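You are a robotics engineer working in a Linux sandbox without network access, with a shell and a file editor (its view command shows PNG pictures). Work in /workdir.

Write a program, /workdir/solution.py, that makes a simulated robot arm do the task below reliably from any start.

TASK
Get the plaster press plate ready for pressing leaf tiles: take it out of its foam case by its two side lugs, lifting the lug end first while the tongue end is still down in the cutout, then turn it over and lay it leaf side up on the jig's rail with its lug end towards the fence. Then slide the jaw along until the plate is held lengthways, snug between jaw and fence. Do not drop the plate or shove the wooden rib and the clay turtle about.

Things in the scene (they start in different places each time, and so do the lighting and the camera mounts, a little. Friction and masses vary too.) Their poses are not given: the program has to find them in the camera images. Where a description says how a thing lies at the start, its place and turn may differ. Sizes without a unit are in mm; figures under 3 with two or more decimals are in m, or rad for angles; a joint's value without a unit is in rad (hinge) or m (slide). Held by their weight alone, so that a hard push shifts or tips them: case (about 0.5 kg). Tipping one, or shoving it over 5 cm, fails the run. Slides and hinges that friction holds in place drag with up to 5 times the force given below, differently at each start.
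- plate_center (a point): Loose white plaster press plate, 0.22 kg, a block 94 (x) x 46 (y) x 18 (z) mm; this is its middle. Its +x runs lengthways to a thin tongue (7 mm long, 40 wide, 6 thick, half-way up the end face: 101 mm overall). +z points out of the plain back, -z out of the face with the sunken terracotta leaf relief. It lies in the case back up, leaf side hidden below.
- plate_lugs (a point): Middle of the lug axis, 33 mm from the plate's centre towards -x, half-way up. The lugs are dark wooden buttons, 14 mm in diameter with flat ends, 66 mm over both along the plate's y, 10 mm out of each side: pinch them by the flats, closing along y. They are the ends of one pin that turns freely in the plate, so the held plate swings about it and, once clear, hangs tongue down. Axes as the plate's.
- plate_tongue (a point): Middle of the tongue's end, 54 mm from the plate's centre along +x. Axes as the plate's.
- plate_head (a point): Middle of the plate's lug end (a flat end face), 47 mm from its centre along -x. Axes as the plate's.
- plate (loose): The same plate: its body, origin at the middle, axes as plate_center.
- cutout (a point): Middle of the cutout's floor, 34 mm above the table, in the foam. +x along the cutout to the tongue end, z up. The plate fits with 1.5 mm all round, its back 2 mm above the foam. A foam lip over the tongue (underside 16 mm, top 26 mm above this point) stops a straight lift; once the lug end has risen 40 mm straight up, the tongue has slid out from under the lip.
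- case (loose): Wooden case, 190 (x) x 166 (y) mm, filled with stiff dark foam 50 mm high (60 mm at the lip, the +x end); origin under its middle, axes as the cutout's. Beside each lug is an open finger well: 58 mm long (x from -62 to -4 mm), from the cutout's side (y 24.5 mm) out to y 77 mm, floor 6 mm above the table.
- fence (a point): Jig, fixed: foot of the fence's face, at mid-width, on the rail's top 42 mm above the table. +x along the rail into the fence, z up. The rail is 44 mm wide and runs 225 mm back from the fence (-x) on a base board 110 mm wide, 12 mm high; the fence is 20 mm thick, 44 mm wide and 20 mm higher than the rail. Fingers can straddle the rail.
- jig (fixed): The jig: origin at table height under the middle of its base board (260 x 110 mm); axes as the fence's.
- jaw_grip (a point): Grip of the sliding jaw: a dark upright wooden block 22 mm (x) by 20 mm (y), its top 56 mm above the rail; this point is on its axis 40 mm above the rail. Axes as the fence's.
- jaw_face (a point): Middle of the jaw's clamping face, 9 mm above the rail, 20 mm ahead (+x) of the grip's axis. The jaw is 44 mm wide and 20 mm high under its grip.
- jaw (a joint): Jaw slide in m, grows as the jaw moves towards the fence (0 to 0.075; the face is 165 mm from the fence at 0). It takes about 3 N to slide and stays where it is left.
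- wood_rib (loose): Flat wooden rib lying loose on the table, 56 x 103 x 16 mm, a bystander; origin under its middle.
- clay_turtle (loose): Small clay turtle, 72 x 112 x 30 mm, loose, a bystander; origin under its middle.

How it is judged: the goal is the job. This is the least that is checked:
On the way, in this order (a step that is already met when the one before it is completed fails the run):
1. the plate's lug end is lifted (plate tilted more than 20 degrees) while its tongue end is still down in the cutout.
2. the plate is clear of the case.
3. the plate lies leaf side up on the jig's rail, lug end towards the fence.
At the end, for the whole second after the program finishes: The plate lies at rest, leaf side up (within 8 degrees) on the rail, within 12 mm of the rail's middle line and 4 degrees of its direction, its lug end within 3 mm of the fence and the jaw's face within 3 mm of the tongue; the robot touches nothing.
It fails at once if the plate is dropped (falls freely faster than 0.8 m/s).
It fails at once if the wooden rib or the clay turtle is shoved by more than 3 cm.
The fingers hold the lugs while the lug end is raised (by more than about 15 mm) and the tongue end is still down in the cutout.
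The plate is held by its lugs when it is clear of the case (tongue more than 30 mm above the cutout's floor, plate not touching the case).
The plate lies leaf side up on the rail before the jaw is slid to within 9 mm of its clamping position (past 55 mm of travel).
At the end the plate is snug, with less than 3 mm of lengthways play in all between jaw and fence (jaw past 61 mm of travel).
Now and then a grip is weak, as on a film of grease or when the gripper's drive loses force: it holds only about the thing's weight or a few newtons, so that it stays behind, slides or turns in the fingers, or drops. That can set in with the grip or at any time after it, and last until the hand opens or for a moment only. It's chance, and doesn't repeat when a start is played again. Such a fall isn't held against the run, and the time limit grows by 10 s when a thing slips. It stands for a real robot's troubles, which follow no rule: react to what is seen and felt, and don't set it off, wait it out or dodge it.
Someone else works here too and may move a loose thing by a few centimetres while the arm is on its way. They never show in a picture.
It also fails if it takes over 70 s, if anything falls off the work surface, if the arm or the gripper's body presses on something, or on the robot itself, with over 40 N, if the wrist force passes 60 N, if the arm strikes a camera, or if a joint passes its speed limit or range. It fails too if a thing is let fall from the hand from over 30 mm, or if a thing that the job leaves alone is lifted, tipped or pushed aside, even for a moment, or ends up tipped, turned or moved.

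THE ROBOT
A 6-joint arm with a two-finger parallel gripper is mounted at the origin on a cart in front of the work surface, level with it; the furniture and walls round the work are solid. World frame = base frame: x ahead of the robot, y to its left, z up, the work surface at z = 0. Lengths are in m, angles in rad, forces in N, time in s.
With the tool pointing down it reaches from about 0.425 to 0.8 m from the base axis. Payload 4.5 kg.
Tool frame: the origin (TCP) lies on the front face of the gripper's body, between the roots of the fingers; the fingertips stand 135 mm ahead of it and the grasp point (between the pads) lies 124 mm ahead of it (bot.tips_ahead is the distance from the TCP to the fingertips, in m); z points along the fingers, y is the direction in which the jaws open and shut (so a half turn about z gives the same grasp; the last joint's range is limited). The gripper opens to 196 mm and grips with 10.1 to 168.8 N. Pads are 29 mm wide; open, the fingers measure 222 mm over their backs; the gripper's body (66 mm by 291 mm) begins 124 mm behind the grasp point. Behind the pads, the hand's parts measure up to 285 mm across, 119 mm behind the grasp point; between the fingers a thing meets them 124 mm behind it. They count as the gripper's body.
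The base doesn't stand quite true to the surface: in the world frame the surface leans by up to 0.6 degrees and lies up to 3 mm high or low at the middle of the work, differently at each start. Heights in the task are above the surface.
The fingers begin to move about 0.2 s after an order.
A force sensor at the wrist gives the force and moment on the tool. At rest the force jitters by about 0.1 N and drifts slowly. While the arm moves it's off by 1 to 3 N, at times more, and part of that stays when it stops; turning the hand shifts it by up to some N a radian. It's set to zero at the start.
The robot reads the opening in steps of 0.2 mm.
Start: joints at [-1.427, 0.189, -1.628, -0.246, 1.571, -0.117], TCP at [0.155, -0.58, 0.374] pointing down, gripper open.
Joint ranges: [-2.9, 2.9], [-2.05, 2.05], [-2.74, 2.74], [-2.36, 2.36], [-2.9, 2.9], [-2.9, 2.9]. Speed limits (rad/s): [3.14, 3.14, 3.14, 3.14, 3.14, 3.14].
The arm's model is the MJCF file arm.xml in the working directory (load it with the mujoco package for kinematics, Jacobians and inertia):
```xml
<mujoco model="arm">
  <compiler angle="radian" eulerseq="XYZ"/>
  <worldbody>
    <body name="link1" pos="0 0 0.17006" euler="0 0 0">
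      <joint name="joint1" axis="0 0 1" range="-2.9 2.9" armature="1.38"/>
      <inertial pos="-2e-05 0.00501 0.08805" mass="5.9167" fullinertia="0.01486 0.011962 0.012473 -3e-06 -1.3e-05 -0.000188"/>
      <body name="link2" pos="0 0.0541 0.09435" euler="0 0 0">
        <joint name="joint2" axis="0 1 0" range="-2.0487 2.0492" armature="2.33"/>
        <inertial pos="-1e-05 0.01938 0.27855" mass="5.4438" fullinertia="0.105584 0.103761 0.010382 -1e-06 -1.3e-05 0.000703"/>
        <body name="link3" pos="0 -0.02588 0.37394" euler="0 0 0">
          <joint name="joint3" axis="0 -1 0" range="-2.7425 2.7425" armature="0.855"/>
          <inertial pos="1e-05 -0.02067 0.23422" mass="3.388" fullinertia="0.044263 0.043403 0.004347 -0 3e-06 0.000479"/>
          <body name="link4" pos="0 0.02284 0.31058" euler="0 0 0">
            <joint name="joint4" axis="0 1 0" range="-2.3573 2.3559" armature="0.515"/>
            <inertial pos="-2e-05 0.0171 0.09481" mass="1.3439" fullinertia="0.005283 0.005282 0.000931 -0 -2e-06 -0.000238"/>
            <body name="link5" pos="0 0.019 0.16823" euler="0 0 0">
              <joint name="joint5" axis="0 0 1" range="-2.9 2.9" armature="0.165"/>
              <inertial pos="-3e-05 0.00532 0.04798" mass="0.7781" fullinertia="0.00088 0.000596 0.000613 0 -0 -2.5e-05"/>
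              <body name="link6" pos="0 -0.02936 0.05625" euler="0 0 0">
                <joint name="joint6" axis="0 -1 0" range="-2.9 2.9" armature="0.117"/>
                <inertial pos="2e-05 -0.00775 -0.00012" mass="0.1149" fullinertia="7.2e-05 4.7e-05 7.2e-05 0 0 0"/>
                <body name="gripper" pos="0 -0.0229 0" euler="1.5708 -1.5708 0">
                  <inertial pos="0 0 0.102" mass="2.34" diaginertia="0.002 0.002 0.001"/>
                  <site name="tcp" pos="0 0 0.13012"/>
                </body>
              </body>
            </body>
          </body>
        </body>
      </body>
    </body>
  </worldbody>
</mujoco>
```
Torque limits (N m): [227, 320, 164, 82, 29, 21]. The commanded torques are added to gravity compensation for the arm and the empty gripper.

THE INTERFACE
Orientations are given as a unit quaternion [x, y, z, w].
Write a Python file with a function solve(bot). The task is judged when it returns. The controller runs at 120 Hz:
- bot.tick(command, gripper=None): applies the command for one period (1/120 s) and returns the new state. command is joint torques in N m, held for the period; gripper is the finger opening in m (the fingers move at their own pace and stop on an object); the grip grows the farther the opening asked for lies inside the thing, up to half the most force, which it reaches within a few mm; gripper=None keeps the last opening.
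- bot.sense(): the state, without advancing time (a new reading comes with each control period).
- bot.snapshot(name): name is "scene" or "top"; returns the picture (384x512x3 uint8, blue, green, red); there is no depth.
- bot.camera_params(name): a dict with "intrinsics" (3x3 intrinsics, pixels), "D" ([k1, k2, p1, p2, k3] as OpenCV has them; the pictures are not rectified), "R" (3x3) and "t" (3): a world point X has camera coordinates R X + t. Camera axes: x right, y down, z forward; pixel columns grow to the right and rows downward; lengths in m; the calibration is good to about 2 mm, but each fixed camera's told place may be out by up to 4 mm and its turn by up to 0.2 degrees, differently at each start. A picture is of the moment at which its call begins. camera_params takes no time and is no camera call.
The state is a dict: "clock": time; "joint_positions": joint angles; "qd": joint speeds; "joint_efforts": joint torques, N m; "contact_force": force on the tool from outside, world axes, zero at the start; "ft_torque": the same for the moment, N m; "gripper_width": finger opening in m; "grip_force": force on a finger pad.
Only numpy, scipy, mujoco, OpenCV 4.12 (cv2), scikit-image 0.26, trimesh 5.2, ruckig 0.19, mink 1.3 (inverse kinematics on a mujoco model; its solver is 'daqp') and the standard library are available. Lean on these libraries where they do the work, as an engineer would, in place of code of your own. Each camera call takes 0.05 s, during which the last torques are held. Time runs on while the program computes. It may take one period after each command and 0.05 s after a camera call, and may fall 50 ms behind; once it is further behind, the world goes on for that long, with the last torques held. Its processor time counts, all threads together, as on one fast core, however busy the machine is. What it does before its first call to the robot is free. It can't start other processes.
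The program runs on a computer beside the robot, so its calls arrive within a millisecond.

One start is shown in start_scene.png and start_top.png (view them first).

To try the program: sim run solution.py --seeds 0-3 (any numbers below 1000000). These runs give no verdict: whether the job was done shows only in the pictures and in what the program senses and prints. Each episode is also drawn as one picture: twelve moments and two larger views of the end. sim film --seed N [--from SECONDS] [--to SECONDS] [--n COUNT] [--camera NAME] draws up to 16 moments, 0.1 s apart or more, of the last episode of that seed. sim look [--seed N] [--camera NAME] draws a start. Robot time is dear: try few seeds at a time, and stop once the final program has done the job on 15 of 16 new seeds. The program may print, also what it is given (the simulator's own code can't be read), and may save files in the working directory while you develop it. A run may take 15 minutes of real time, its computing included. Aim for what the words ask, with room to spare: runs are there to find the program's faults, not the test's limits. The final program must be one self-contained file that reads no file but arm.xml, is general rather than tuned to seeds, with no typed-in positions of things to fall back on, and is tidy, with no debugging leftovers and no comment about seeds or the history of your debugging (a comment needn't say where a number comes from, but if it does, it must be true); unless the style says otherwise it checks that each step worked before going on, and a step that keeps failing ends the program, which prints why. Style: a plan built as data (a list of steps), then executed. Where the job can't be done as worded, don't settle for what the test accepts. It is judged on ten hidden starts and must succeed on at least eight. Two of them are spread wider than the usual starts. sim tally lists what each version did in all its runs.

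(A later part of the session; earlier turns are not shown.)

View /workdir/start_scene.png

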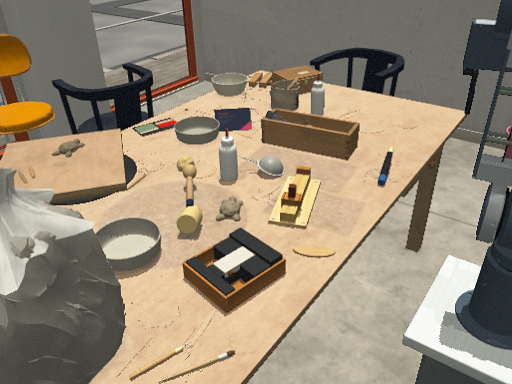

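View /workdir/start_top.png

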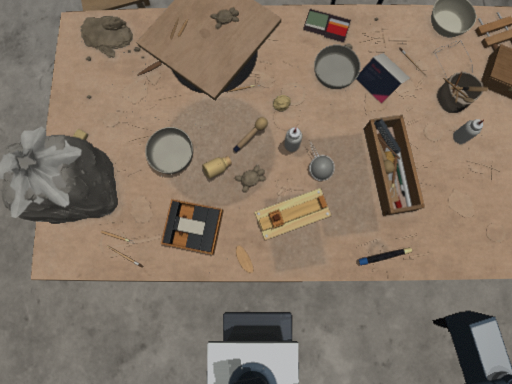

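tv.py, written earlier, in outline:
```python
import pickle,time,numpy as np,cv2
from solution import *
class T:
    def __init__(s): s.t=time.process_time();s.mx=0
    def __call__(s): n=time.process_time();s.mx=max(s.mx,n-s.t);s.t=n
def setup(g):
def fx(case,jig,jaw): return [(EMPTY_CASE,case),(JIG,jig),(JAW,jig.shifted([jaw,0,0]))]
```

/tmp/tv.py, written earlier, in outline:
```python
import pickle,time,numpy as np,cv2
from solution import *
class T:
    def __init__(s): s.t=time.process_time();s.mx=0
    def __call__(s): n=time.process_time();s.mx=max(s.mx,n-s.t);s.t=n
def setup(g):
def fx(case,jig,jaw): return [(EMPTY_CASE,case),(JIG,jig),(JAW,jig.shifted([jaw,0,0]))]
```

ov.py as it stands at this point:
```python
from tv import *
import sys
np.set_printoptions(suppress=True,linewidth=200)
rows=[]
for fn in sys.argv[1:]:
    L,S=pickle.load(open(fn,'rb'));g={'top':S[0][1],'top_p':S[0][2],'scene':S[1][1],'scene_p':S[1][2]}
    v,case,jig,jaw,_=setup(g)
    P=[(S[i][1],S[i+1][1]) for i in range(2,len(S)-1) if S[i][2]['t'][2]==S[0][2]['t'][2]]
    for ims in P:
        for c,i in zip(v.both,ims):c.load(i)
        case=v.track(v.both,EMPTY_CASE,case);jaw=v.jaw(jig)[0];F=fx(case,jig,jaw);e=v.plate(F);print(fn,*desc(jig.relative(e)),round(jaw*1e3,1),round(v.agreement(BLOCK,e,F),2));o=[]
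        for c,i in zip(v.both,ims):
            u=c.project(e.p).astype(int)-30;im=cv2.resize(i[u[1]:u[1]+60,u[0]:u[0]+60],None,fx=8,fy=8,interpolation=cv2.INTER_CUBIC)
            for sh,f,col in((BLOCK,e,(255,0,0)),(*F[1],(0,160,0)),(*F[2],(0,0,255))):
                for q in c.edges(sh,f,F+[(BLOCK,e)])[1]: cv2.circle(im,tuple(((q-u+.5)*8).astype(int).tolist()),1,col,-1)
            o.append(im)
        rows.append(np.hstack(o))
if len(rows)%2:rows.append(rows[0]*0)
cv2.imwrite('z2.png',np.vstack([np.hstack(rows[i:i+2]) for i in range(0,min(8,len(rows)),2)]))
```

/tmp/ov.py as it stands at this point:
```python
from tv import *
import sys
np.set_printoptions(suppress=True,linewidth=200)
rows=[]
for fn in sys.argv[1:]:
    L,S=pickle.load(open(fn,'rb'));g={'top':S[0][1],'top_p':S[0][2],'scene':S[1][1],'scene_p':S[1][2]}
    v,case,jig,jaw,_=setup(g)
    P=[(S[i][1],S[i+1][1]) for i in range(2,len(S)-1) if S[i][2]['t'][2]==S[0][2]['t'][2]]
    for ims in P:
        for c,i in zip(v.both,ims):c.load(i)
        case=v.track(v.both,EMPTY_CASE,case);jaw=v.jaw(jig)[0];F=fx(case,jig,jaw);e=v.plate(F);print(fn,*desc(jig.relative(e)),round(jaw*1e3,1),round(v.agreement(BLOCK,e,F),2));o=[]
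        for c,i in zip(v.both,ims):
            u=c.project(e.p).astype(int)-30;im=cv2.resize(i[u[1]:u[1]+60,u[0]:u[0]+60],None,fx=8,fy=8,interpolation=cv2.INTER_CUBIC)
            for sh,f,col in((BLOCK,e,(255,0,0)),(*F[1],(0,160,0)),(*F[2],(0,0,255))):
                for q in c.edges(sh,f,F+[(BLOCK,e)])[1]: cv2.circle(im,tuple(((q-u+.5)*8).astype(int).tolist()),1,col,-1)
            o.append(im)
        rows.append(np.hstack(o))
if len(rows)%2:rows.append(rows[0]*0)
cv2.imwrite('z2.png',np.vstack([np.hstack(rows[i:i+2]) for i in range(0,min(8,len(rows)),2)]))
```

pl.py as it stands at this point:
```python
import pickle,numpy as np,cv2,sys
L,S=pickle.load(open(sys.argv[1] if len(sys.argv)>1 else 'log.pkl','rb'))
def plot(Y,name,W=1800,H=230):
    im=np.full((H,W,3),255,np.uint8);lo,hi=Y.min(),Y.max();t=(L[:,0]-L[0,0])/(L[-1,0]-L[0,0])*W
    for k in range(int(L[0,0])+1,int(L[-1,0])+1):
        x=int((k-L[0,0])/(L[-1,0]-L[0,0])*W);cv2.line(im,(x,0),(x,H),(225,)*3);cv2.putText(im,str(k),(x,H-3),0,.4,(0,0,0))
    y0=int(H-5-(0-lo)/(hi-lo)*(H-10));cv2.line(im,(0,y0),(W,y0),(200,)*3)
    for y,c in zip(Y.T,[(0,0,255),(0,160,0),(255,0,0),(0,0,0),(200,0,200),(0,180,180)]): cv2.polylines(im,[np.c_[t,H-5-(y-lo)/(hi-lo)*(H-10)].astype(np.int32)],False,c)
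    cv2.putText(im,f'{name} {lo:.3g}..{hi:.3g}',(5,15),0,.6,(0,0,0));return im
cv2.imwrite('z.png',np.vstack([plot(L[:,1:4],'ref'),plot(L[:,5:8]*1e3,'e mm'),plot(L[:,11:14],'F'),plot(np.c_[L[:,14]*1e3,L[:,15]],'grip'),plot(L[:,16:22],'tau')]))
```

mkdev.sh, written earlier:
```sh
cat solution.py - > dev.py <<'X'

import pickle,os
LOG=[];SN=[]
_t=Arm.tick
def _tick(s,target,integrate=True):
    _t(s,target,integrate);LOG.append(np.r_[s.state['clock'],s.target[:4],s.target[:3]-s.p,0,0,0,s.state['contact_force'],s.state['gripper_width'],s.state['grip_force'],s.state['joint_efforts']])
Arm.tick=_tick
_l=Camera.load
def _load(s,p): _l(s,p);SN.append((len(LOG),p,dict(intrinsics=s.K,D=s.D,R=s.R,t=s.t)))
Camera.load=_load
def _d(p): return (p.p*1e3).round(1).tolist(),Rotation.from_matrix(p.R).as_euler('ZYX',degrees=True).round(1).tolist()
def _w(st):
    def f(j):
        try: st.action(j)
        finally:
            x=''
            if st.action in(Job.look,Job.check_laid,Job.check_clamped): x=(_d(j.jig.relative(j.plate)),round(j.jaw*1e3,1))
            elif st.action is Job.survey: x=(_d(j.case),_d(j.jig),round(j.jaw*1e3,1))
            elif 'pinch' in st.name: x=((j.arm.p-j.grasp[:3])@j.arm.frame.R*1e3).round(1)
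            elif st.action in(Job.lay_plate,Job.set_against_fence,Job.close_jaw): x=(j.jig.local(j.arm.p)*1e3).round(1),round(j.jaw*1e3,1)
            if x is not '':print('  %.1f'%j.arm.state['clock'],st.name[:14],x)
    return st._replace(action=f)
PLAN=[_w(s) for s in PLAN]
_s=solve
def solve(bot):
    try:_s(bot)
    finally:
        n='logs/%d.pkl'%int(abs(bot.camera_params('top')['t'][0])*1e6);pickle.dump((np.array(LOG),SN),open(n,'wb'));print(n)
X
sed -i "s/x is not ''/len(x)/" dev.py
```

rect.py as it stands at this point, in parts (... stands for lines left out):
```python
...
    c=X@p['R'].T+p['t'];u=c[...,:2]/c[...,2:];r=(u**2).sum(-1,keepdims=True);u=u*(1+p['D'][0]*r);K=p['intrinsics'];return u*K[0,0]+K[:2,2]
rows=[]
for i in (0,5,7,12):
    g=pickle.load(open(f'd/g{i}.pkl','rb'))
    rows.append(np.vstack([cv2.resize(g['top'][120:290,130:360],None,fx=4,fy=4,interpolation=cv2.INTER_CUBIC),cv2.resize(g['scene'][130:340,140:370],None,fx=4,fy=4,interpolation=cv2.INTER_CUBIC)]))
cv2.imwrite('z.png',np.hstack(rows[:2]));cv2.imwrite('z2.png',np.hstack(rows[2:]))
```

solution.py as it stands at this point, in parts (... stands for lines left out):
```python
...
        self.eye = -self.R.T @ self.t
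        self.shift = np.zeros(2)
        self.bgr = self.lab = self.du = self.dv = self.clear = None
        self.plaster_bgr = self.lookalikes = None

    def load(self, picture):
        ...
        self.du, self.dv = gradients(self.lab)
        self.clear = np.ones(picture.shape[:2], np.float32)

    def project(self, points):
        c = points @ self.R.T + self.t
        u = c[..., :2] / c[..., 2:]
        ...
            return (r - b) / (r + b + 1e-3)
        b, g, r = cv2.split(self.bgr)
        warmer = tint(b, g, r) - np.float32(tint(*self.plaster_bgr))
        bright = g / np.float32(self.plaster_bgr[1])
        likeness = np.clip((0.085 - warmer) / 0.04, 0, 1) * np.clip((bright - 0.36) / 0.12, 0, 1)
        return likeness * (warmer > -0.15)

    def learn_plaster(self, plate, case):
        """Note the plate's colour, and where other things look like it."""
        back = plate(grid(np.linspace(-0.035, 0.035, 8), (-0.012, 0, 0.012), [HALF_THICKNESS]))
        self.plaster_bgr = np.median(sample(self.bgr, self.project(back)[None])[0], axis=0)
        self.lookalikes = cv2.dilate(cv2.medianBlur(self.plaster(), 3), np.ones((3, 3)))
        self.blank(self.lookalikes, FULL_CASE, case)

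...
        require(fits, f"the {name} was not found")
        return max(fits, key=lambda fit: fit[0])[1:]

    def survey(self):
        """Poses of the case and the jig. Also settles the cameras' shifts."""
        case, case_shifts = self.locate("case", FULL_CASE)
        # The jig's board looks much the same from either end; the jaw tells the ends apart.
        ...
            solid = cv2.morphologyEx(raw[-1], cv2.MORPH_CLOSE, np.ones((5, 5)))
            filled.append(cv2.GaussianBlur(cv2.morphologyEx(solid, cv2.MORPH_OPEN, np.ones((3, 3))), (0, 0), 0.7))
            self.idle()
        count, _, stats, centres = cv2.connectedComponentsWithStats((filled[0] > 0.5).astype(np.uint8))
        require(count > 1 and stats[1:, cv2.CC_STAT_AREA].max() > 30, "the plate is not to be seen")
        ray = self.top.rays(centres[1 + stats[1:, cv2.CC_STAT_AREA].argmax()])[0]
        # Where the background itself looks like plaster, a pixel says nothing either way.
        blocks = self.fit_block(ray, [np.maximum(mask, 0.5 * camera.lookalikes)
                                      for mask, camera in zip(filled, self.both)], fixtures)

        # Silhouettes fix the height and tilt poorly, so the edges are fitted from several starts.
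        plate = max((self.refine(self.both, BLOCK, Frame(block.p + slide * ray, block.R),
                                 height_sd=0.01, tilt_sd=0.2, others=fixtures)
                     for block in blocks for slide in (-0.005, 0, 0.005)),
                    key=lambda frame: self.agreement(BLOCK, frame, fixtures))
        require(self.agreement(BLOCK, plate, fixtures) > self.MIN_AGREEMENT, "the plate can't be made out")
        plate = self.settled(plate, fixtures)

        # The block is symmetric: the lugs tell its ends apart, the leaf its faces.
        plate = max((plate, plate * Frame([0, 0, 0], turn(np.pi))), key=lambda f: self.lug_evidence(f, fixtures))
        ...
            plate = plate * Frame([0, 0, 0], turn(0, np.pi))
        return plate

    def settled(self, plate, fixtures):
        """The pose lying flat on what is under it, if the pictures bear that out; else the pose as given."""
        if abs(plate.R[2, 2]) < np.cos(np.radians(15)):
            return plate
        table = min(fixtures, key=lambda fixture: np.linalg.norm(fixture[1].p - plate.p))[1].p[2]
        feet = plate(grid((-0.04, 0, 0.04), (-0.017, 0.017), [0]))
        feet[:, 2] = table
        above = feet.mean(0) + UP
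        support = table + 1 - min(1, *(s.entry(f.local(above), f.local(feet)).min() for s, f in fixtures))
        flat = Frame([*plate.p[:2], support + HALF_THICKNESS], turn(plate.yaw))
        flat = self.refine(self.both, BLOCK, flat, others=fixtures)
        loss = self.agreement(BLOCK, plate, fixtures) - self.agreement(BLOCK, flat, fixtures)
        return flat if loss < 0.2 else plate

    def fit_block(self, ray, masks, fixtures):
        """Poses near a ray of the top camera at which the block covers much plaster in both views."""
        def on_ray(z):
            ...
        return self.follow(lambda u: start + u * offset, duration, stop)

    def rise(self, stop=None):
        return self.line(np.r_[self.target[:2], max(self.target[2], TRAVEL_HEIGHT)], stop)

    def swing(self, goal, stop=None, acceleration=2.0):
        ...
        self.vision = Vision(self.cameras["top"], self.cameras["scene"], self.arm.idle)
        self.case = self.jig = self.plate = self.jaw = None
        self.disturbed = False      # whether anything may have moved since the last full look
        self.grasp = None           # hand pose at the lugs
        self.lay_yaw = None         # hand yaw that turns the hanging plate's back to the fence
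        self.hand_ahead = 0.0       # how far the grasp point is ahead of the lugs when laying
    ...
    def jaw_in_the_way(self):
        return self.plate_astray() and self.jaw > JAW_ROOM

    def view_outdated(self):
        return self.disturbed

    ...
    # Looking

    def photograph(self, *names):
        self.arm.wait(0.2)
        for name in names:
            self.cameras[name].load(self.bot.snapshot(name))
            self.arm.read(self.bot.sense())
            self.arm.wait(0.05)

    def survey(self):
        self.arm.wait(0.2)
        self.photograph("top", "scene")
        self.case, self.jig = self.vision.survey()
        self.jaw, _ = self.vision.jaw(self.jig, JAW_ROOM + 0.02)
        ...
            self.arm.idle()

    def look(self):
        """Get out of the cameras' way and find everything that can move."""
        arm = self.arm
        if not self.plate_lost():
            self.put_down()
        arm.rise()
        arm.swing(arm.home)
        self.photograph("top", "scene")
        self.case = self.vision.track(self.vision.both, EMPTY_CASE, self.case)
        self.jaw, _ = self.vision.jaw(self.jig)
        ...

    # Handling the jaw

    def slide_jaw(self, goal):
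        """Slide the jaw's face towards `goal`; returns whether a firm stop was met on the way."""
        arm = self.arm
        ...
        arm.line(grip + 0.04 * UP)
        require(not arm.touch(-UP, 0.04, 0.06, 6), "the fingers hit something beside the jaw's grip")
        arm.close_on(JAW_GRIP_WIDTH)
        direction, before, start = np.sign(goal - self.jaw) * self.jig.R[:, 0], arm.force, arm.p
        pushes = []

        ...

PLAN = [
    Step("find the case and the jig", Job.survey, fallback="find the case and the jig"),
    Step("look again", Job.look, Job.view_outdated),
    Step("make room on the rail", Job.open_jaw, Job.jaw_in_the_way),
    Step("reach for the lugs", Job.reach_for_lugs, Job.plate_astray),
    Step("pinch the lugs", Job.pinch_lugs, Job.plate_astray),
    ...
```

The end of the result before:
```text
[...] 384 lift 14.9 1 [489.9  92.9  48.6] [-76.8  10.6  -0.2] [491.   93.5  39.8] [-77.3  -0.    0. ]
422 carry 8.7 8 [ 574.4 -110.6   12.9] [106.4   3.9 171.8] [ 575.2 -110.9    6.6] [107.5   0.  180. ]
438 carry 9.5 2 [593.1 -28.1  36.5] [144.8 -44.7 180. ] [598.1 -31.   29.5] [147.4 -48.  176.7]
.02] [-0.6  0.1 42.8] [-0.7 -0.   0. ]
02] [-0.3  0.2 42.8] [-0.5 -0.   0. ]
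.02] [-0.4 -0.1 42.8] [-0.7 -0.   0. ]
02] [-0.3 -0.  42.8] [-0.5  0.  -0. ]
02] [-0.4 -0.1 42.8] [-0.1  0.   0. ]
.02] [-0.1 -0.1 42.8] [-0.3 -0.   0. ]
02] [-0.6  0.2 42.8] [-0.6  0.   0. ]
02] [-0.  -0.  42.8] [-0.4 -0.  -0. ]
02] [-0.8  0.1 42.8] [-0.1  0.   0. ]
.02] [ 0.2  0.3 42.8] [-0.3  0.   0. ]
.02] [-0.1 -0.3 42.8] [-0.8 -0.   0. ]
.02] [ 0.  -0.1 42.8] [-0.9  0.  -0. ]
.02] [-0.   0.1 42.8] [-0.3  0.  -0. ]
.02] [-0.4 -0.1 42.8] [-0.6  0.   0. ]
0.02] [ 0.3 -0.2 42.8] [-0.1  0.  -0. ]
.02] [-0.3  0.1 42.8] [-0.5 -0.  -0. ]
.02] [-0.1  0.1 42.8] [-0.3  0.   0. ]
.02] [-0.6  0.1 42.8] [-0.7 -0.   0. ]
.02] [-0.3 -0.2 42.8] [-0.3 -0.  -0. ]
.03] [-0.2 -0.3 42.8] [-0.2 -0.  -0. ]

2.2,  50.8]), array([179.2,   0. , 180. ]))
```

```bash
cd /workdir; cat > cons.py <<'E'
import sys,glob
from tv import *
import solution as so
np.set_printoptions(suppress=True,linewidth=200,precision=2)
def variant(mode):
    def edges(self, shape, frame, others=()):
        points = frame(shape.points)
        seen = sample(self.clear, self.project(points)[None])[0] > 0.5
        for solid, pose in ((shape, frame), *others):
            seen &= solid.entry(pose.local(self.eye), pose.local(points)) > 1
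        if mode and self.eye[2]>1 and shape is not BLOCK:
            seen&=(shape.axes<2)&~np.isin(shape.points[:,2].round(4),[0,.006,.030,.034])&~((shape.points[:,2].round(4)==.012)&(abs(shape.points[:,1])<.03)&(shape.points[:,0]>-.229)&(shape.points[:,0]<.029))
        points = points[seen]
        pixels = self.project(points)
        along = self.project(points + MM * frame.R.T[shape.axes[seen]]) - pixels
        return points, pixels, along[:, ::-1] * [1, -1] / np.linalg.norm(along, axis=1, keepdims=True)
    Camera.edges=edges
Vision.settled=lambda s,p,f:p
for mode in(0,1):
    variant(mode);R=[]
    for i in range(20):
        g=pickle.load(open(f'd/g{i}.pkl','rb'));v,case,jig,jaw,_=setup(g)
        o=[]
        for sh,f in((FULL_CASE,case),(JIG,jig)):
            r=v.register(sh,Frame(f.p*[1,1,0],f.R));o.append(np.r_[v.top.shift,v.scene.shift,r.p[2]*1e3])
        R.append(o)
    R=np.array(R);d=R[:,1]-R[:,0];print(mode,'mean',R.mean(0),'diff',d.mean(0),d.std(0))
    for fn in glob.glob('logs/*.pkl'):
        L,S=pickle.load(open(fn,'rb'));v,case,jig,jaw,_=setup({'top':S[0][1],'top_p':S[0][2],'scene':S[1][1],'scene_p':S[1][2]})
        for k in(-4,-2):
            v.top.load(S[k][1]);v.scene.load(S[k+1][1]);print(fn,jig.p*1e3,*desc(jig.relative(v.plate(fx(case,jig,v.jaw(jig)[0])))))
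E
python cons.py
```

```text
0 mean [[-0.33  0.31  0.12  0.21 -1.43]
 [-0.29  0.13  0.19  0.02 -2.59]] diff [ 0.04 -0.18  0.07 -0.19 -1.15] [0.47 0.32 0.23 0.29 1.25]
logs/17125.pkl [ 508.65 -223.33   -5.34] [-46.9   3.2  49.9] [177.6   2.2 177.4]
logs/17125.pkl [ 508.65 -223.33   -5.34] [-46.6   2.5  51.5] [179.4  -1.5 176.6]
logs/26449.pkl [ 546.21 -400.22   -3.17] [-48.3   2.5  52. ] [179.3   2.8 176.9]
logs/26449.pkl [ 546.21 -400.22   -3.17] [-46.9   2.3  54.2] [-178.4   -5.4  172.5]
logs/25689.pkl [ 549.88 -326.94    0.97] [-47.9  -2.3  56.1] [-178.1   -3.   178.7]
logs/25689.pkl [ 549.88 -326.94    0.97] [-47.5  -2.7  56.9] [-177.5   -4.7  178.2]
logs/31476.pkl [ 478.47 -194.22   -2.73] [-47.6   2.2  54.6] [179.4  -2.4 178.2]
logs/31476.pkl [ 478.47 -194.22   -2.73] [-47.5   3.   52.7] [179.6   1.  176.8]
1 mean [[-0.32  0.34  0.11  0.2  -1.42]
 [-0.29  0.19  0.14  0.11 -2.03]] diff [ 0.03 -0.16  0.04 -0.09 -0.61] [0.46 0.26 0.23 0.28 1.27]
logs/17125.pkl [ 508.43 -223.22   -4.98] [-47.    3.4  49.7] [177.6   2.4 177.4]
logs/17125.pkl [ 508.43 -223.22   -4.98] [-46.6   2.8  51.1] [179.4  -1.6 176.6]
logs/26449.pkl [ 545.85 -399.93   -3.02] [-47.5   2.8  51.3] [179.1   3.  176.8]
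logs/26449.pkl [ 545.85 -399.93   -3.02] [-46.   3.  53.] [-178.5   -5.   172.5]
logs/25689.pkl [ 549.78 -326.54    1.57] [-47.3  -2.1  55.7] [-178.1   -3.   178.8]
logs/25689.pkl [ 549.78 -326.54    1.57] [-47.5  -2.6  56.5] [-177.5   -3.8  178.5]
logs/31476.pkl [ 478.27 -193.83   -2.49] [-47.1   2.8  53.9] [179.3  -2.  176.7]
logs/31476.pkl [ 478.27 -193.83   -2.49] [-47.2   2.6  52.4] [179.7   1.1 179. ]
```

```bash
cd /workdir; python - <<'E'
s=open('solution.py').read()
a=s.index("    def settled(");b=s.index("    def fit_block(")
s=s[:a]+'''    def settled(self, plate, fixtures):
        """The pose lying flat on what is under it, if that is within the fit's error; else the pose as given."""
        table = min(fixtures, key=lambda fixture: np.linalg.norm(fixture[1].p - plate.p))[1].p[2]
        feet = plate(grid((-0.04, 0, 0.04), (-0.017, 0.017), [0]))
        feet[:, 2] = table
        above = feet.mean(0) + UP
        support = table + 1 - min(1, *(s.entry(f.local(above), f.local(feet)).min() for s, f in fixtures))
        flat = Frame([*plate.p[:2], support + HALF_THICKNESS], turn(plate.yaw))
        pitch, roll = np.degrees(np.abs(plate.R[2, :2]))
        if pitch > 8 or roll > 11 or abs(flat.p[2] - plate.p[2]) > 0.01:
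            return plate
        return self.refine(self.both, BLOCK, flat, others=fixtures)

'''+s[b:]
open('solution.py','w').write(s)
E
python ov.py logs/*.pkl; rm pics/bad*; python -W ignore -u syn.py | sort -n; sh mkdev.sh; sim run dev.py --seeds 5-10 | grep -v 'lay it on\|pinch the lugs \[\|drawn'
```

```text
logs/17125.pkl [-47.1   2.5  50.8] [ 178.5    0.  -180. ] -155.0 0.54
logs/17125.pkl [-46.6   2.4  50.8] [ 179.    0. -180.] -100.5 0.56
logs/25689.pkl [-46.9  -0.5  50.8] [-178.9   -0.   180. ] -157.0 0.49
logs/25689.pkl [-46.8  -1.4  50.8] [-177.3   -0.   180. ] -100.5 0.45
logs/26449.pkl [-47.3   2.5  50.8] [-179.7   -0.  -180. ] -157.0 0.56
logs/26449.pkl [-46.6   2.   50.8] [-178.7   -0.  -180. ] -101.0 0.6
logs/31476.pkl [-47.3   2.9  50.8] [178.6   0.  180. ] -159.5 0.62
logs/31476.pkl [-46.9   2.8  50.8] [-179.9    0.   180. ] -101.5 0.69
70 carry 8.5 5 [533.1  -9.1  13.6] [19.4 -6.2 -5.1] [531.7  -8.7  18.4] [19.7  0.  -0. ]
150 up 6.6 1 [604.8 258.9  57.9] [-122.2    0.    -0. ] [604.4 258.8  51.3] [-123.1   -0.     0. ]
170 up 0.2 10 [558.7 253.8  56. ] [-32.7   3.   10.2] [558.8 253.5  57.7] [-33.1   0.    0. ]
190 carry 7.6 26 [ 493.6 -266.9   31.8] [ 61.  -16.1 152.5] [ 492.6 -264.9   38.9] [ 60.4 -15.9 178.2]
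200 [0.50308691 0.87388214 0.         0.86867714 1.        ] 0.06 0.06282722513089005 1.0589754370000009
212 lower 1.5 8 [ 552.7 -194.3   96.9] [-89.2  90.    0. ] [ 555.5 -198.9   97. ] [-58.4  83.2  23. ]
226 lower 1.5 9 [ 553.7 -195.5   96.9] [-89.9  90.    0. ] [ 556.6 -200.3   97.1] [-57.   82.9  24.9]
230 lower 1.7 9 [ 554.3 -198.3   96.9] [-180.   90.  -91.] [ 557.2 -203.1   96.6] [-56.5  83.   24.5]
238 lower 1.4 8 [ 554.1 -193.6   96.9] [-90.9  90.    0. ] [ 555.8 -196.6   96.2] [-53.5  85.8  29.7]
274 up 5.8 0 [497.8 327.9  58.1] [-78.8   0.   -0. ] [500.3 324.8  53.9] [-78.3  -0.    0. ]
422 carry 8.7 8 [ 574.4 -110.6   12.9] [106.4   3.9 171.8] [ 575.2 -110.9    6.6] [107.5   0.  180. ]
438 carry 9.5 2 [593.1 -28.1  36.5] [144.8 -44.7 180. ] [598.1 -31.   29.5] [147.4 -48.  176.7]
442 carry 4.8 10 [ 568.8 -161.5   12.9] [ 57.2  -2.9 169.7] [ 568.5 -162.8    6.6] [ 55.7  -0.  180. ]
seed 5: ran (34.92 s, 0.06 s of it while the program computed)
  peaks (forces smoothed over 0.04 s; joint_speed as a share of its limit): {'wrist_N': 23.26, 'joint_speed': 0.57}
  printed:
      1.9 find the case  (([506.2, 187.9, -1.7], [-98.7, 0.0, -0.0]), ([595.3, -319.9, -3.5], [-100.7, 0.0, 0.0]), np.float64(-157.0))
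      17.9 set it against (array([-15.2,   0. ,  43.6]), np.float64(-157.0))
      22.4 check how it l (([-46.9, 6.2, 50.8], [178.2, 0.0, 180.0]), np.float64(-157.0))
      29.4 slide the jaw  (array([-110.1,   -4.6,   87.5]), np.float64(-102.0))
      33.6 check that it  (([-46.6, 5.8, 50.8], [178.9, 0.0, 180.0]), np.float64(-101.0))
    33.6 s: the plate lies leaf side up, clamped between jaw and fence.
    logs/27219.pkl
seed 6: ran (38.33 s, 0.06 s of it while the program computed)
  peaks (forces smoothed over 0.04 s; joint_speed as a share of its limit): {'wrist_N': 6.09, 'joint_speed': 0.59}
  printed:
      1.9 find the case  (([531.2, 105.3, 0.9], [-95.0, -0.0, -0.0]), ([593.3, -369.4, -1.8], [-75.9, -0.0, -0.0]), np.float64(-164.0))
      17.0 set it against (array([-20.5,  -0.2,  47.6]), np.float64(-164.0))
      22.0 check how it l (([-423.4, 48.9, 109.9], [14.5, 37.8, 22.1]), np.float64(-165.5))
    22.0 s: 'check how it lies' failed: the plate is not leaf side up, not on the rail, off the rail's middle, not in line with the rail, not at the fence
    28.8 s: 'pinch the lugs' failed: the fingers got no firm hold on the lugs
      32.8 look again (([-423.4, 48.9, 109.9], [14.5, 37.8, 22.1]), np.float64(-166.0))
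    32.8 s: 'look again' failed: the plate can't be made out
      34.9 look again (([-423.4, 48.9, 109.9], [14.5, 37.8, 22.1]), np.float64(-165.5))
    34.9 s: 'look again' failed: the plate can't be made out
      37.0 look again (([-423.4, 48.9, 109.9], [14.5, 37.8, 22.1]), np.float64(-165.5))
    37.0 s: 'look again' failed: the plate can't be made out
    Giving up: 'look again' has failed 3 times.
    logs/59910.pkl
seed 7: ran (34.87 s, 0.06 s of it while the program computed)
  peaks (forces smoothed over 0.04 s; joint_speed as a share of its limit): {'wrist_N': 22.04, 'joint_speed': 0.57}
  printed:
      1.7 find the case  (([559.1, 239.4, -0.0], [-101.1, 0.0, 0.0]), ([492.3, -300.3, -5.0], [-99.2, 0.0, 0.0]), np.float64(-159.5))
      17.5 set it against (array([-16.6,  -0.1,  46.6]), np.float64(-159.5))
      22.1 check how it l (([-47.3, 0.4, 50.8], [-179.1, 0.0, -180.0]), np.float64(-160.0))
      29.3 slide the jaw  (array([-111.5,   -2.1,   85.9]), np.float64(-100.8))
      33.6 check that it  (([-46.8, 0.4, 50.8], [-179.2, 0.0, -180.0]), np.float64(-100.5))
    33.6 s: the plate lies leaf side up, clamped between jaw and fence.
    logs/49628.pkl
seed 8: ran (35.32 s, 0.06 s of it while the program computed)
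  peaks (forces smoothed over 0.04 s; joint_speed as a share of its limit): {'wrist_N': 21.71, 'joint_speed': 0.57}
  printed:
      1.9 find the case  (([506.9, 276.3, -0.9], [-78.5, -0.0, -0.0]), ([523.8, -333.9, -1.1], [-99.6, -0.0, 0.0]), np.float64(-162.0))
      17.9 set it against (array([-15.8,  -0.3,  46.9]), np.float64(-162.0))
      22.4 check how it l (([-47.1, 4.0, 50.8], [178.9, 0.0, 180.0]), np.float64(-162.0))
      29.6 slide the jaw  (array([-111.6,   -3.5,   87.8]), np.float64(-101.4))
      34.0 check that it  (([-46.8, 3.8, 50.8], [179.7, -0.0, 180.0]), np.float64(-101.0))
    34.0 s: the plate lies leaf side up, clamped between jaw and fence.
    logs/27724.pkl
seed 9: ran (34.43 s, 0.06 s of it while the program computed)
  peaks (forces smoothed over 0.04 s; joint_speed as a share of its limit): {'wrist_N': 20.24, 'joint_speed': 0.57}
  printed:
      1.8 find the case  (([605.7, 182.4, -3.3], [-78.9, -0.0, -0.0]), ([586.4, -353.3, -3.4], [-107.3, -0.0, 0.0]), np.float64(-165.0))
      17.5 set it against (array([-15.3,  -0.1,  48.4]), np.float64(-165.0))
      21.9 check how it l (([-47.2, 3.2, 50.8], [178.1, -0.0, 180.0]), np.float64(-165.0))
      29.1 slide the jaw  (array([-110.8,   -2.7,   85.9]), np.float64(-101.1))
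      33.1 check that it  (([-47.0, 3.0, 50.8], [178.6, -0.0, 180.0]), np.float64(-102.0))
    33.1 s: the plate lies leaf side up, clamped between jaw and fence.
    logs/27722.pkl
seed 10: ran (33.47 s, 0.06 s of it while the program computed)
  peaks (forces smoothed over 0.04 s; joint_speed as a share of its limit): {'wrist_N': 22.97, 'joint_speed': 0.57}
  printed:
      1.8 find the case  (([545.9, 126.0, -0.6], [-104.1, 0.0, -0.0]), ([475.3, -308.1, -1.8], [-96.6, -0.0, -0.0]), np.float64(-153.5))
      17.2 set it against (array([-16.4,  -0.2,  46.4]), np.float64(-153.5))
      21.7 check how it l (([-46.9, 2.0, 50.8], [179.0, 0.0, 180.0]), np.float64(-154.0))
      28.4 slide the jaw  (array([-112.2,   -2.1,   86.9]), np.float64(-101.2))
      32.2 check that it  (([-46.8, 1.8, 50.8], [-179.4, 0.0, 180.0]), np.float64(-100.5))
    32.2 s: the plate lies leaf side up, clamped between jaw and fence.
    logs/39368.pkl
6 run
```

```bash
cd /workdir; cat > m6.py <<'E'
from tv import *
import sys
L,S=pickle.load(open(sys.argv[1],'rb'));v,case,jig,jaw,_=setup({'top':S[0][1],'top_p':S[0][2],'scene':S[1][1],'scene_p':S[1][2]})
k=int(sys.argv[2]);o=[]
for c,s in zip(v.both,S[k:k+2]):
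    c.load(s[1]);m=cv2.cvtColor((c.plaster()*(1-c.lookalikes)*255).astype(np.uint8),cv2.COLOR_GRAY2BGR);m[...,2]=np.maximum(m[...,2],c.lookalikes*120)
    o.append(cv2.resize(np.hstack([s[1],m])[60:340],None,fx=1.9,fy=1.9))
cv2.imwrite('z.png',np.vstack(o))
E
python m6.py logs/59910.pkl 3; python pl.py logs/59910.pkl 2>/dev/null; mv z.png z2.png;python m6.py logs/59910.pkl 3
```

View /workdir/z.png

View /workdir/z2.png

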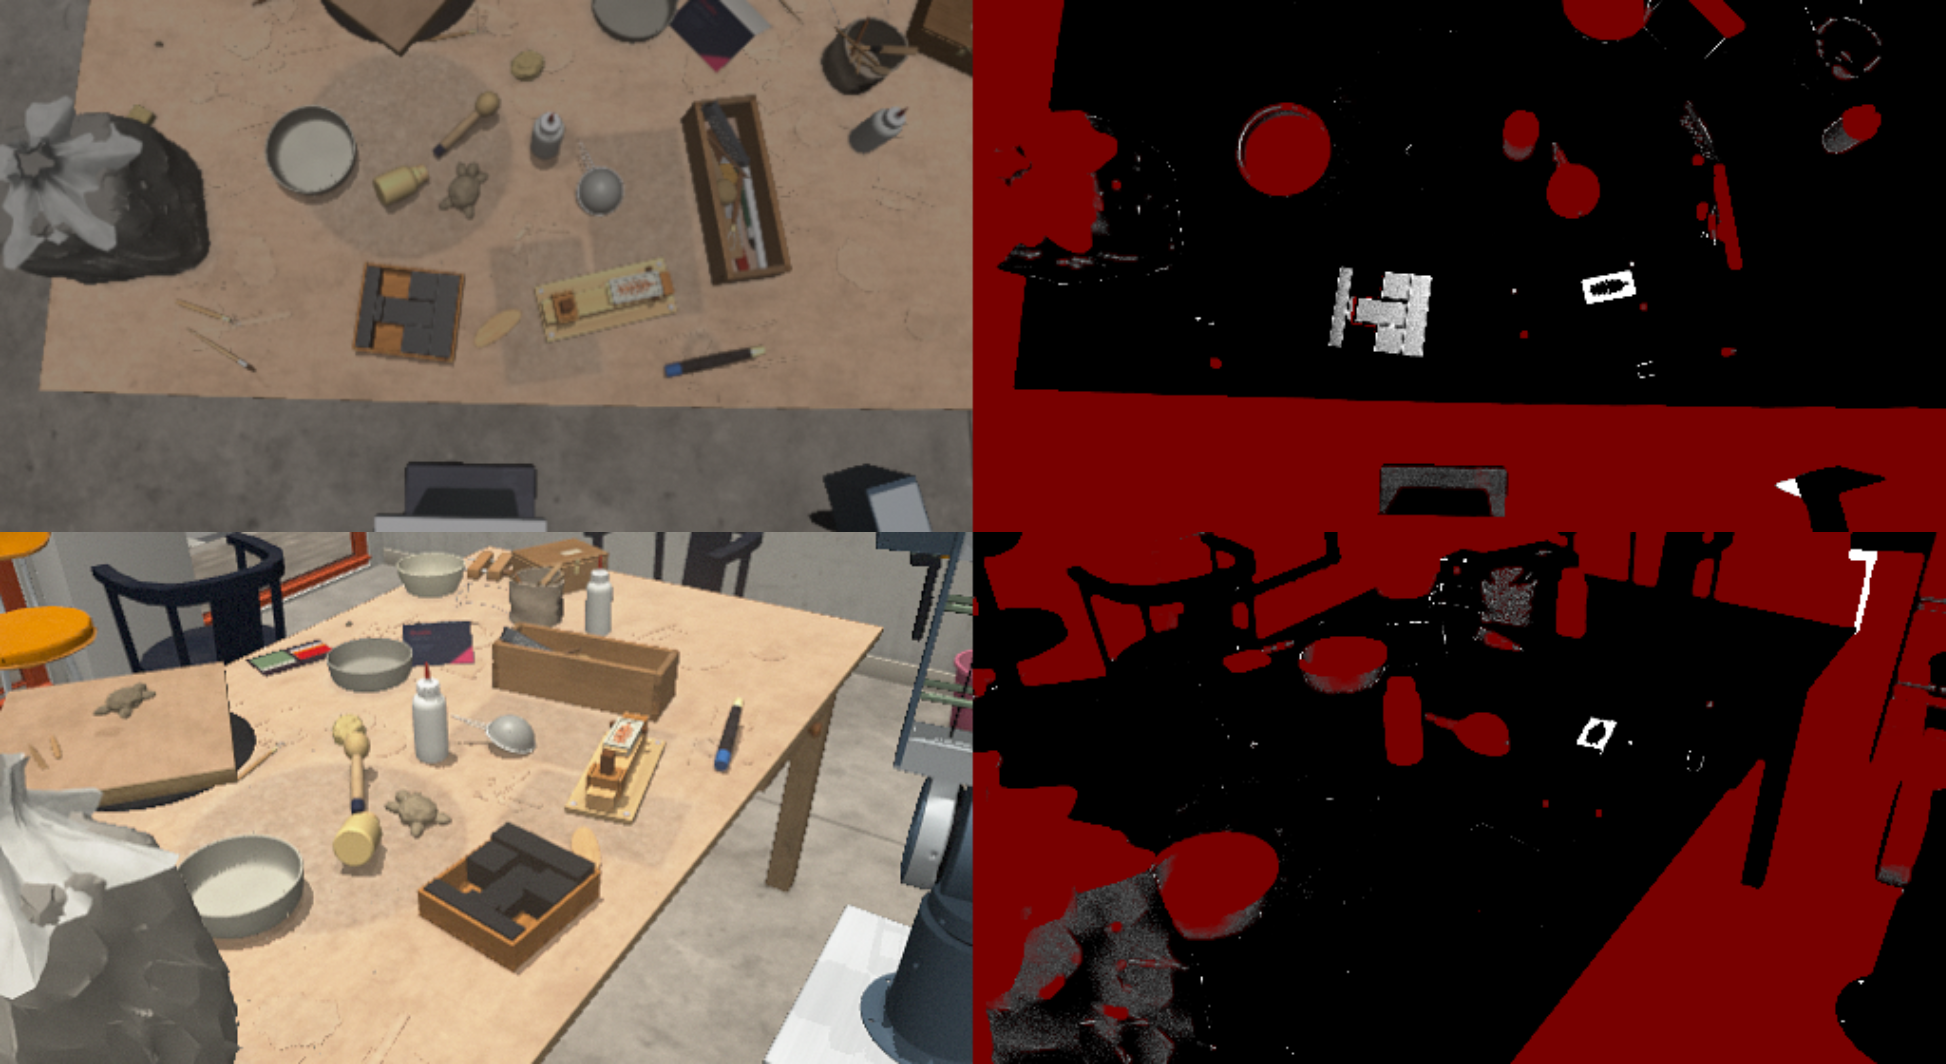

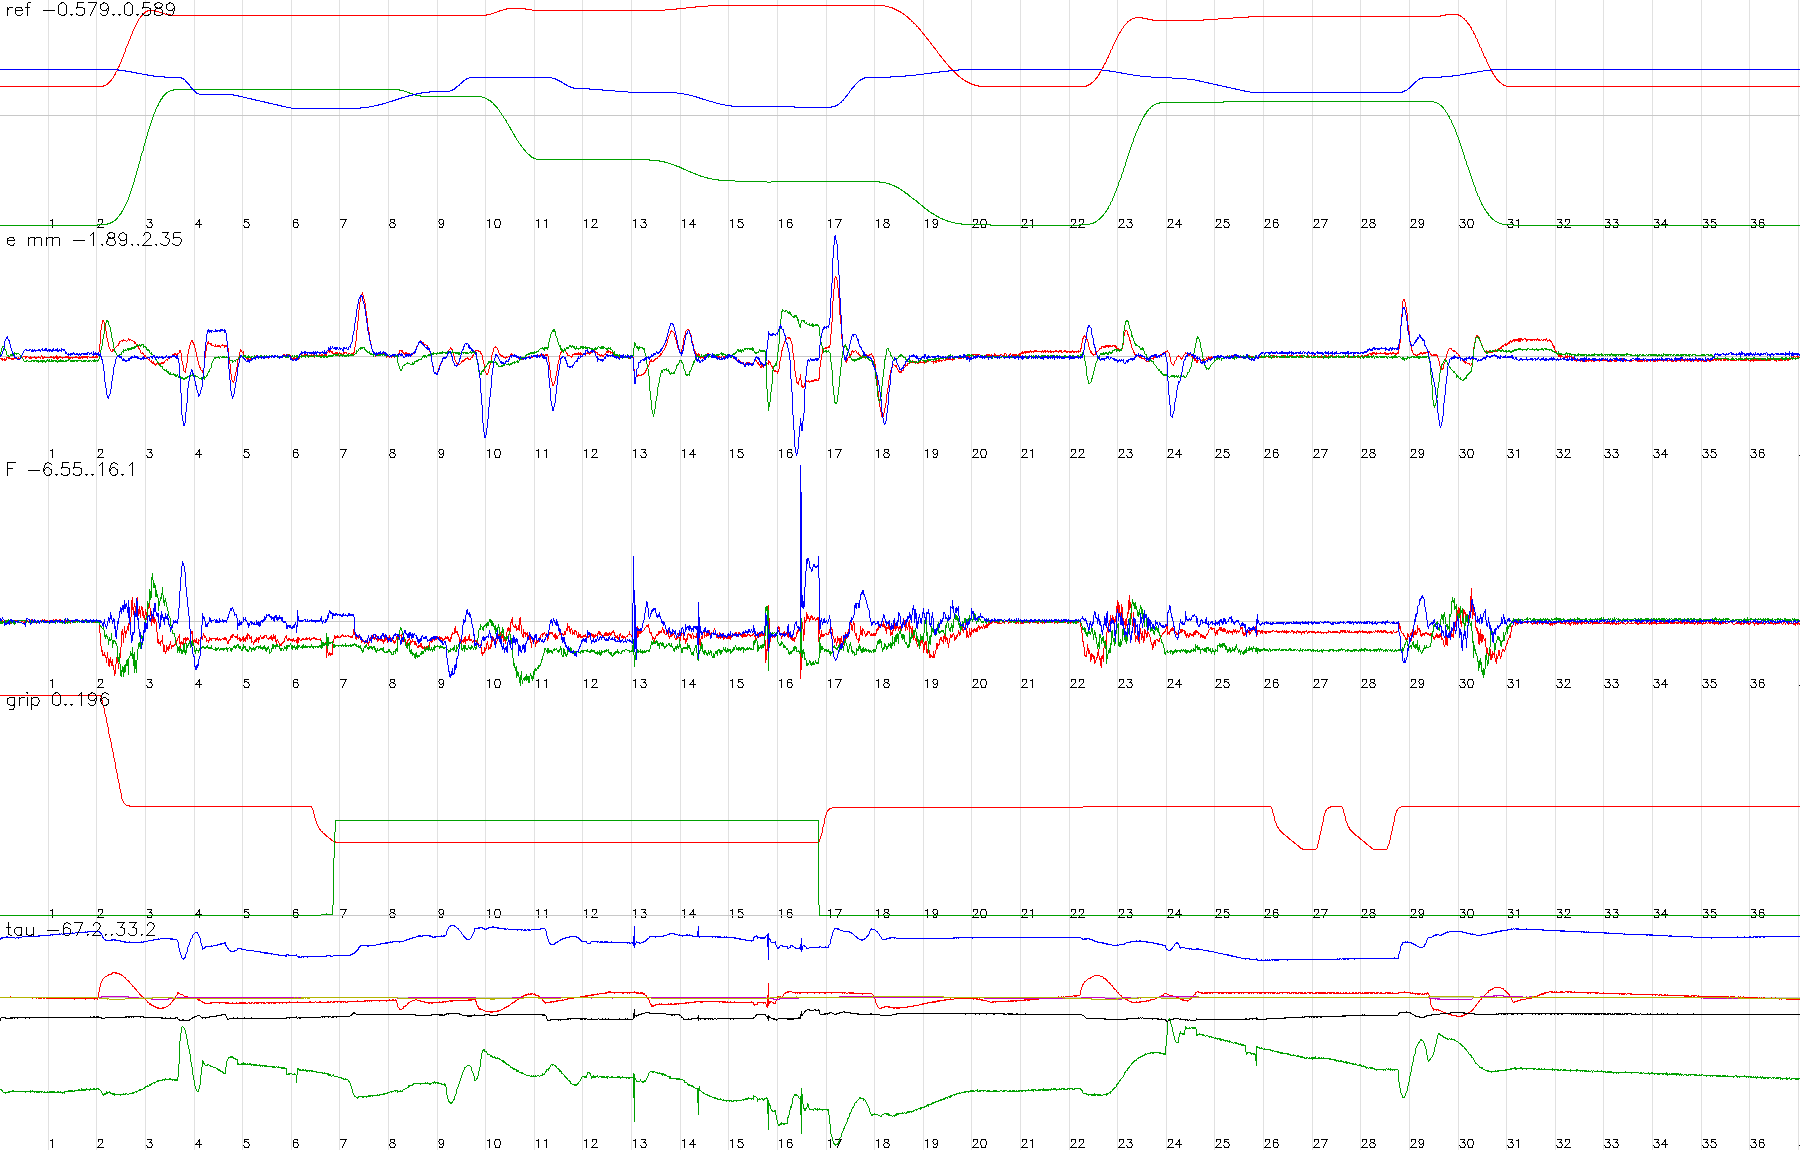

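```bash
cd /workdir; python - <<'E'
s=open('solution.py').read()
def rep(a,b):
    global s
    assert a in s,a
    s=s.replace(a,b)
rep("self.plaster_bgr = self.lookalikes = None","self.plaster_bgr = self.foam_level = self.lookalikes = None")
rep('''        bright = g / np.float32(self.plaster_bgr[1])
        likeness = np.clip((0.085 - warmer) / 0.04, 0, 1) * np.clip((bright - 0.36) / 0.12, 0, 1)
''','''        brighter = (g - self.foam_level) / (self.plaster_bgr[1] - self.foam_level)
        likeness = np.clip((0.085 - warmer) / 0.04, 0, 1) * np.clip((brighter - 0.1) / 0.15, 0, 1)
''')
rep('''"""Note the plate's colour, and where other things look like it."""''','''"""Note the plate's colour, the foam's brightness, and where other things look like plaster."""''')
rep('''        self.lookalikes = cv2.dilate''','''        foam = case(grid((-0.076, 0.025), np.linspace(-0.06, 0.06, 9), [0.05]))
        self.foam_level = np.median(sample(self.bgr, self.project(foam)[None])[0, :, 1])
        self.lookalikes = cv2.dilate''')
rep("(-0.076, 0.025), np.linspace(-0.06, 0.06, 9), [0.05]","(-0.076, 0.025), (-0.06, -0.05, -0.04, 0.04, 0.05, 0.06), [0.05]")
a=s.index("        count, _, stats, centres");b=s.index("        require(self.agreement(BLOCK, plate")
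s=s[:a]+'''        # Where the background itself looks like plaster, a pixel says nothing either way.
        masks = [np.maximum(mask, 0.5 * camera.lookalikes) for mask, camera in zip(filled, self.both)]

        # Silhouettes fix the height and tilt poorly, so the edges are fitted from several starts.
        fits = [self.refine(self.both, BLOCK, Frame(block.p + slide * ray, block.R),
                            height_sd=0.01, tilt_sd=0.2, others=fixtures)
                for ray in self.blobs(filled[0])
                for block in self.fit_block(ray, masks, fixtures)
                for slide in (-0.005, 0, 0.005)]
        require(fits, "the plate is not to be seen")
        plate = max(fits, key=lambda frame: self.agreement(BLOCK, frame, fixtures))
'''+s[b:]
rep('''    def settled(''','''    def blobs(self, mask):
        """The top camera's rays through the largest and brightest patches of a mask over the work area."""
        count, labels, _, centres = cv2.connectedComponentsWithStats((mask > 0.5).astype(np.uint8))
        brightness = self.top.bgr[..., 1] / self.top.plaster_bgr[1]
        mass = np.bincount(labels.ravel(), brightness.ravel() ** 2, count)
        rays = self.top.rays(centres)
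        middle, half_size = self.WORK_AREA
        spots = self.top.eye - rays * self.top.eye[2] / rays[:, 2:]
        mass *= (np.abs(spots - middle)[:, :2] < np.add(half_size, 0.05)).all(1)
        mass[0] = 0
        self.idle()
        return [rays[i] for i in np.argsort(-mass)[:2] if mass[i] > max(12, 0.3 * mass.max())]

    def settled(''')
rep('''    def project(self, points):''','''    def move(self, offset):
        """Correct the camera's told place."""
        self.eye = self.eye + offset
        self.t = -self.R @ self.eye

    def project(self, points):''')
a=s.index("    def slide_jaw(");b=s.index("        direction, before, start =")
s=s[:a]+'''    def take_jaw(self):
        """Close the fingers on the jaw's grip; returns how far sideways the hand had to give way."""
        arm = self.arm
        grip = self.jig(JAW_GRIP + [self.jaw, 0, 0])
        yaws = [option for a in (0, np.pi) for option in arm.yaw_options(self.jig.yaw + a, grip)]
        yaw, _ = min(yaws, key=lambda option: abs(option[1] - arm.data.qpos[5]))
        arm.opening = JAW_GRIP_WIDTH + 0.03
        arm.rise()
        arm.swing(np.r_[grip[:2], TRAVEL_HEIGHT - 0.03, yaw, 0])
        arm.line(grip + 0.04 * UP)
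        require(not arm.touch(-UP, 0.04, 0.06, 6), "the fingers hit something beside the jaw's grip")
        arm.close_on(JAW_GRIP_WIDTH)
        if not arm.holds(JAW_GRIP_WIDTH):
            arm.open(JAW_GRIP_WIDTH + 0.03)
            raise StepFailed("the jaw's grip is not between the fingers")
        return self.jig.local(arm.p)[1]

    def feel_rail(self):
        """The jaw's grip stands on the rail's middle line: correct the cameras by where it is felt."""
        offset = self.take_jaw() * self.jig.R[:, 1]
        self.arm.open(JAW_GRIP_WIDTH + 0.03)
        for camera in self.cameras.values():
            camera.move(offset)
        for frame in (self.case, self.jig, self.plate):
            frame.p += offset
        self.rail_felt = True

    def slide_jaw(self, goal):
        """Slide the jaw's face towards `goal`; returns whether a firm stop was met on the way."""
        arm = self.arm
        self.disturbed = True
        self.take_jaw()
'''+s[b:]
rep('''        self.grasp = None ''','''        self.rail_felt = False
        self.grasp = None ''')
rep('''    def view_outdated(self):''','''    def rail_unfelt(self):
        return not self.rail_felt

    def view_outdated(self):''')
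rep('''    Step("make room''','''    Step("feel for the rail's middle", Job.feel_rail, Job.rail_unfelt, "find the case and the jig"),
    Step("make room''')
rep('''        self.arm.wait(0.2)
        self.photograph("top", "scene")
        self.case, self.jig''','''        self.stand_clear()
        self.photograph("top", "scene")
        self.case, self.jig''')
rep('''        """Get out of the cameras' way and find everything that can move."""
        arm = self.arm
        if not self.plate_lost():
            self.put_down()
        arm.rise()
        arm.swing(arm.home)
''','''        """Find everything that can move."""
        self.stand_clear()
''')
rep('''    def survey(self):
        self.stand_clear''','''    def stand_clear(self):
        """Get out of the cameras' way, empty-handed."""
        if not self.plate_lost():
            self.put_down()
        self.arm.rise()
        self.arm.swing(self.arm.home)

    def survey(self):
        self.stand_clear''')
rep('''        return self.line(np.r_[self.target[:2], max(self.target[2], TRAVEL_HEIGHT)], stop)''','''        return self.target[2] > TRAVEL_HEIGHT - MM or self.line(np.r_[self.target[:2], TRAVEL_HEIGHT], stop)''')
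rep('''    Step("feel for the rail's middle", Job.feel_rail, Job.rail_unfelt, "find the case and the jig"),
''','')
rep('''    Step("look again"''','''    Step("feel for the rail's middle", Job.feel_rail, fallback="find the case and the jig"),
    Step("look again"''')
rep('''    def rail_unfelt(self):
        return not self.rail_felt

''','');rep("        self.rail_felt = True\n","");rep("        self.rail_felt = False\n","")
open('solution.py','w').write(s)
E
python ov.py logs/*.pkl; rm pics/bad*; python -W ignore -u syn.py | grep '^200 \[';python tv.py | cut -c 85- | head -20|tr '\n' ' '
```

```text
logs/17125.pkl [-47.1   2.5  50.8] [ 178.5    0.  -180. ] -155.0 0.54
logs/17125.pkl [-46.6   2.4  50.8] [ 179.1    0.  -180. ] -100.5 0.56
logs/25689.pkl [-46.9  -0.5  50.8] [-178.9   -0.   180. ] -157.0 0.49
logs/25689.pkl [-46.8  -1.4  50.8] [-177.3   -0.   180. ] -100.5 0.45
logs/26449.pkl [-47.2   2.3  50.8] [-179.2   -0.  -180. ] -157.0 0.57
logs/26449.pkl [-46.6   2.   50.8] [-178.7   -0.  -180. ] -101.0 0.6
logs/27219.pkl [-46.9   6.2  50.8] [178.1   0.  180. ] -157.0 0.58
logs/27219.pkl [-46.6   5.8  50.8] [179.   0. 180.] -101.0 0.59
logs/27722.pkl [-47.2   3.2  50.8] [178.1  -0.  180. ] -165.0 0.54
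logs/27722.pkl [-46.9   2.9  50.8] [179.1  -0.  180. ] -102.0 0.58
logs/27724.pkl [-47.1   4.   50.8] [178.9   0.  180. ] -162.0 0.55
logs/27724.pkl [-46.8   3.8  50.8] [179.7  -0.  180. ] -101.0 0.57
logs/31476.pkl [-47.3   2.9  50.8] [178.6   0.  180. ] -159.5 0.62
logs/31476.pkl [-46.9   2.8  50.8] [-179.9    0.   180. ] -101.5 0.69
logs/39368.pkl [-46.8   2.   50.8] [178.9   0.  180. ] -154.0 0.55
logs/39368.pkl [-46.8   1.8  50.8] [-179.4    0.   180. ] -100.5 0.63
logs/49628.pkl [-47.3   0.4  50.8] [-179.    0. -180.] -160.0 0.61
logs/49628.pkl [-46.8   0.4  50.8] [-179.2    0.  -180. ] -100.5 0.66
logs/59910.pkl [-47.    6.3  50.8] [178.5   0.  180. ] -165.5 0.68
logs/59910.pkl [-46.9   6.3  50.8] [178.4   0.  180. ] -166.0 0.69
logs/59910.pkl [-47.    6.3  50.8] [178.5   0.  180. ] -165.5 0.69
logs/59910.pkl [-46.9   6.3  50.8] [178.6   0.  180. ] -165.5 0.68
200 [0.48544618 0.84932028 0.         0.8924465  1.        ] 0.06 0.06282722513089005 2.100037676999996
.02] [-0.6  0.1 42.8] [-0.7 -0.   0. ] 02] [-0.3  0.2 42.8] [-0.5 -0.   0. ] .02] [-0.4 -0.1 42.8] [-0.7 -0.   0. ] 02] [-0.3 -0.  42.8] [-0.5  0.  -0. ] 02] [-0.4 -0.1 42.8] [-0.1  0.   0. ] .02] [-0.1 -0.1 42.8] [-0.3 -0.   0. ] 02] [-0.7  0.3 42.8] [-0.6  0.   0. ] 02] [-0.  -0.  42.8] [-0.4 -0.  -0. ] 02] [-0.8  0.1 42.8] [-0.2  0.   0. ] .02] [ 0.2  0.3 42.8] [-0.3  0.   0. ] .02] [-0.1 -0.3 42.8] [-0.8 -0.   0. ] .02] [ 0.  -0.1 42.8] [-0.9  0.  -0. ] .02] [-0.   0.1 42.8] [-0.3  0.  -0. ] .02] [-0.4 -0.1 42.8] [-0.6  0.   0. ] 0.02] [ 0.3 -0.3 42.8] [-0.1  0.  -0. ] .02] [-0.3  0.1 42.8] [-0.4 -0.  -0. ] .02] [-0.1  0.1 42.8] [-0.3  0.   0. ] .03] [-0.6  0.1 42.8] [-0.7 -0.   0. ] .02] [-0.3 -0.2 42.8] [-0.3 -0.  -0. ] .02] [-0.2 -0.3 42.8] [-0.2 -0.  -0. ]
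```

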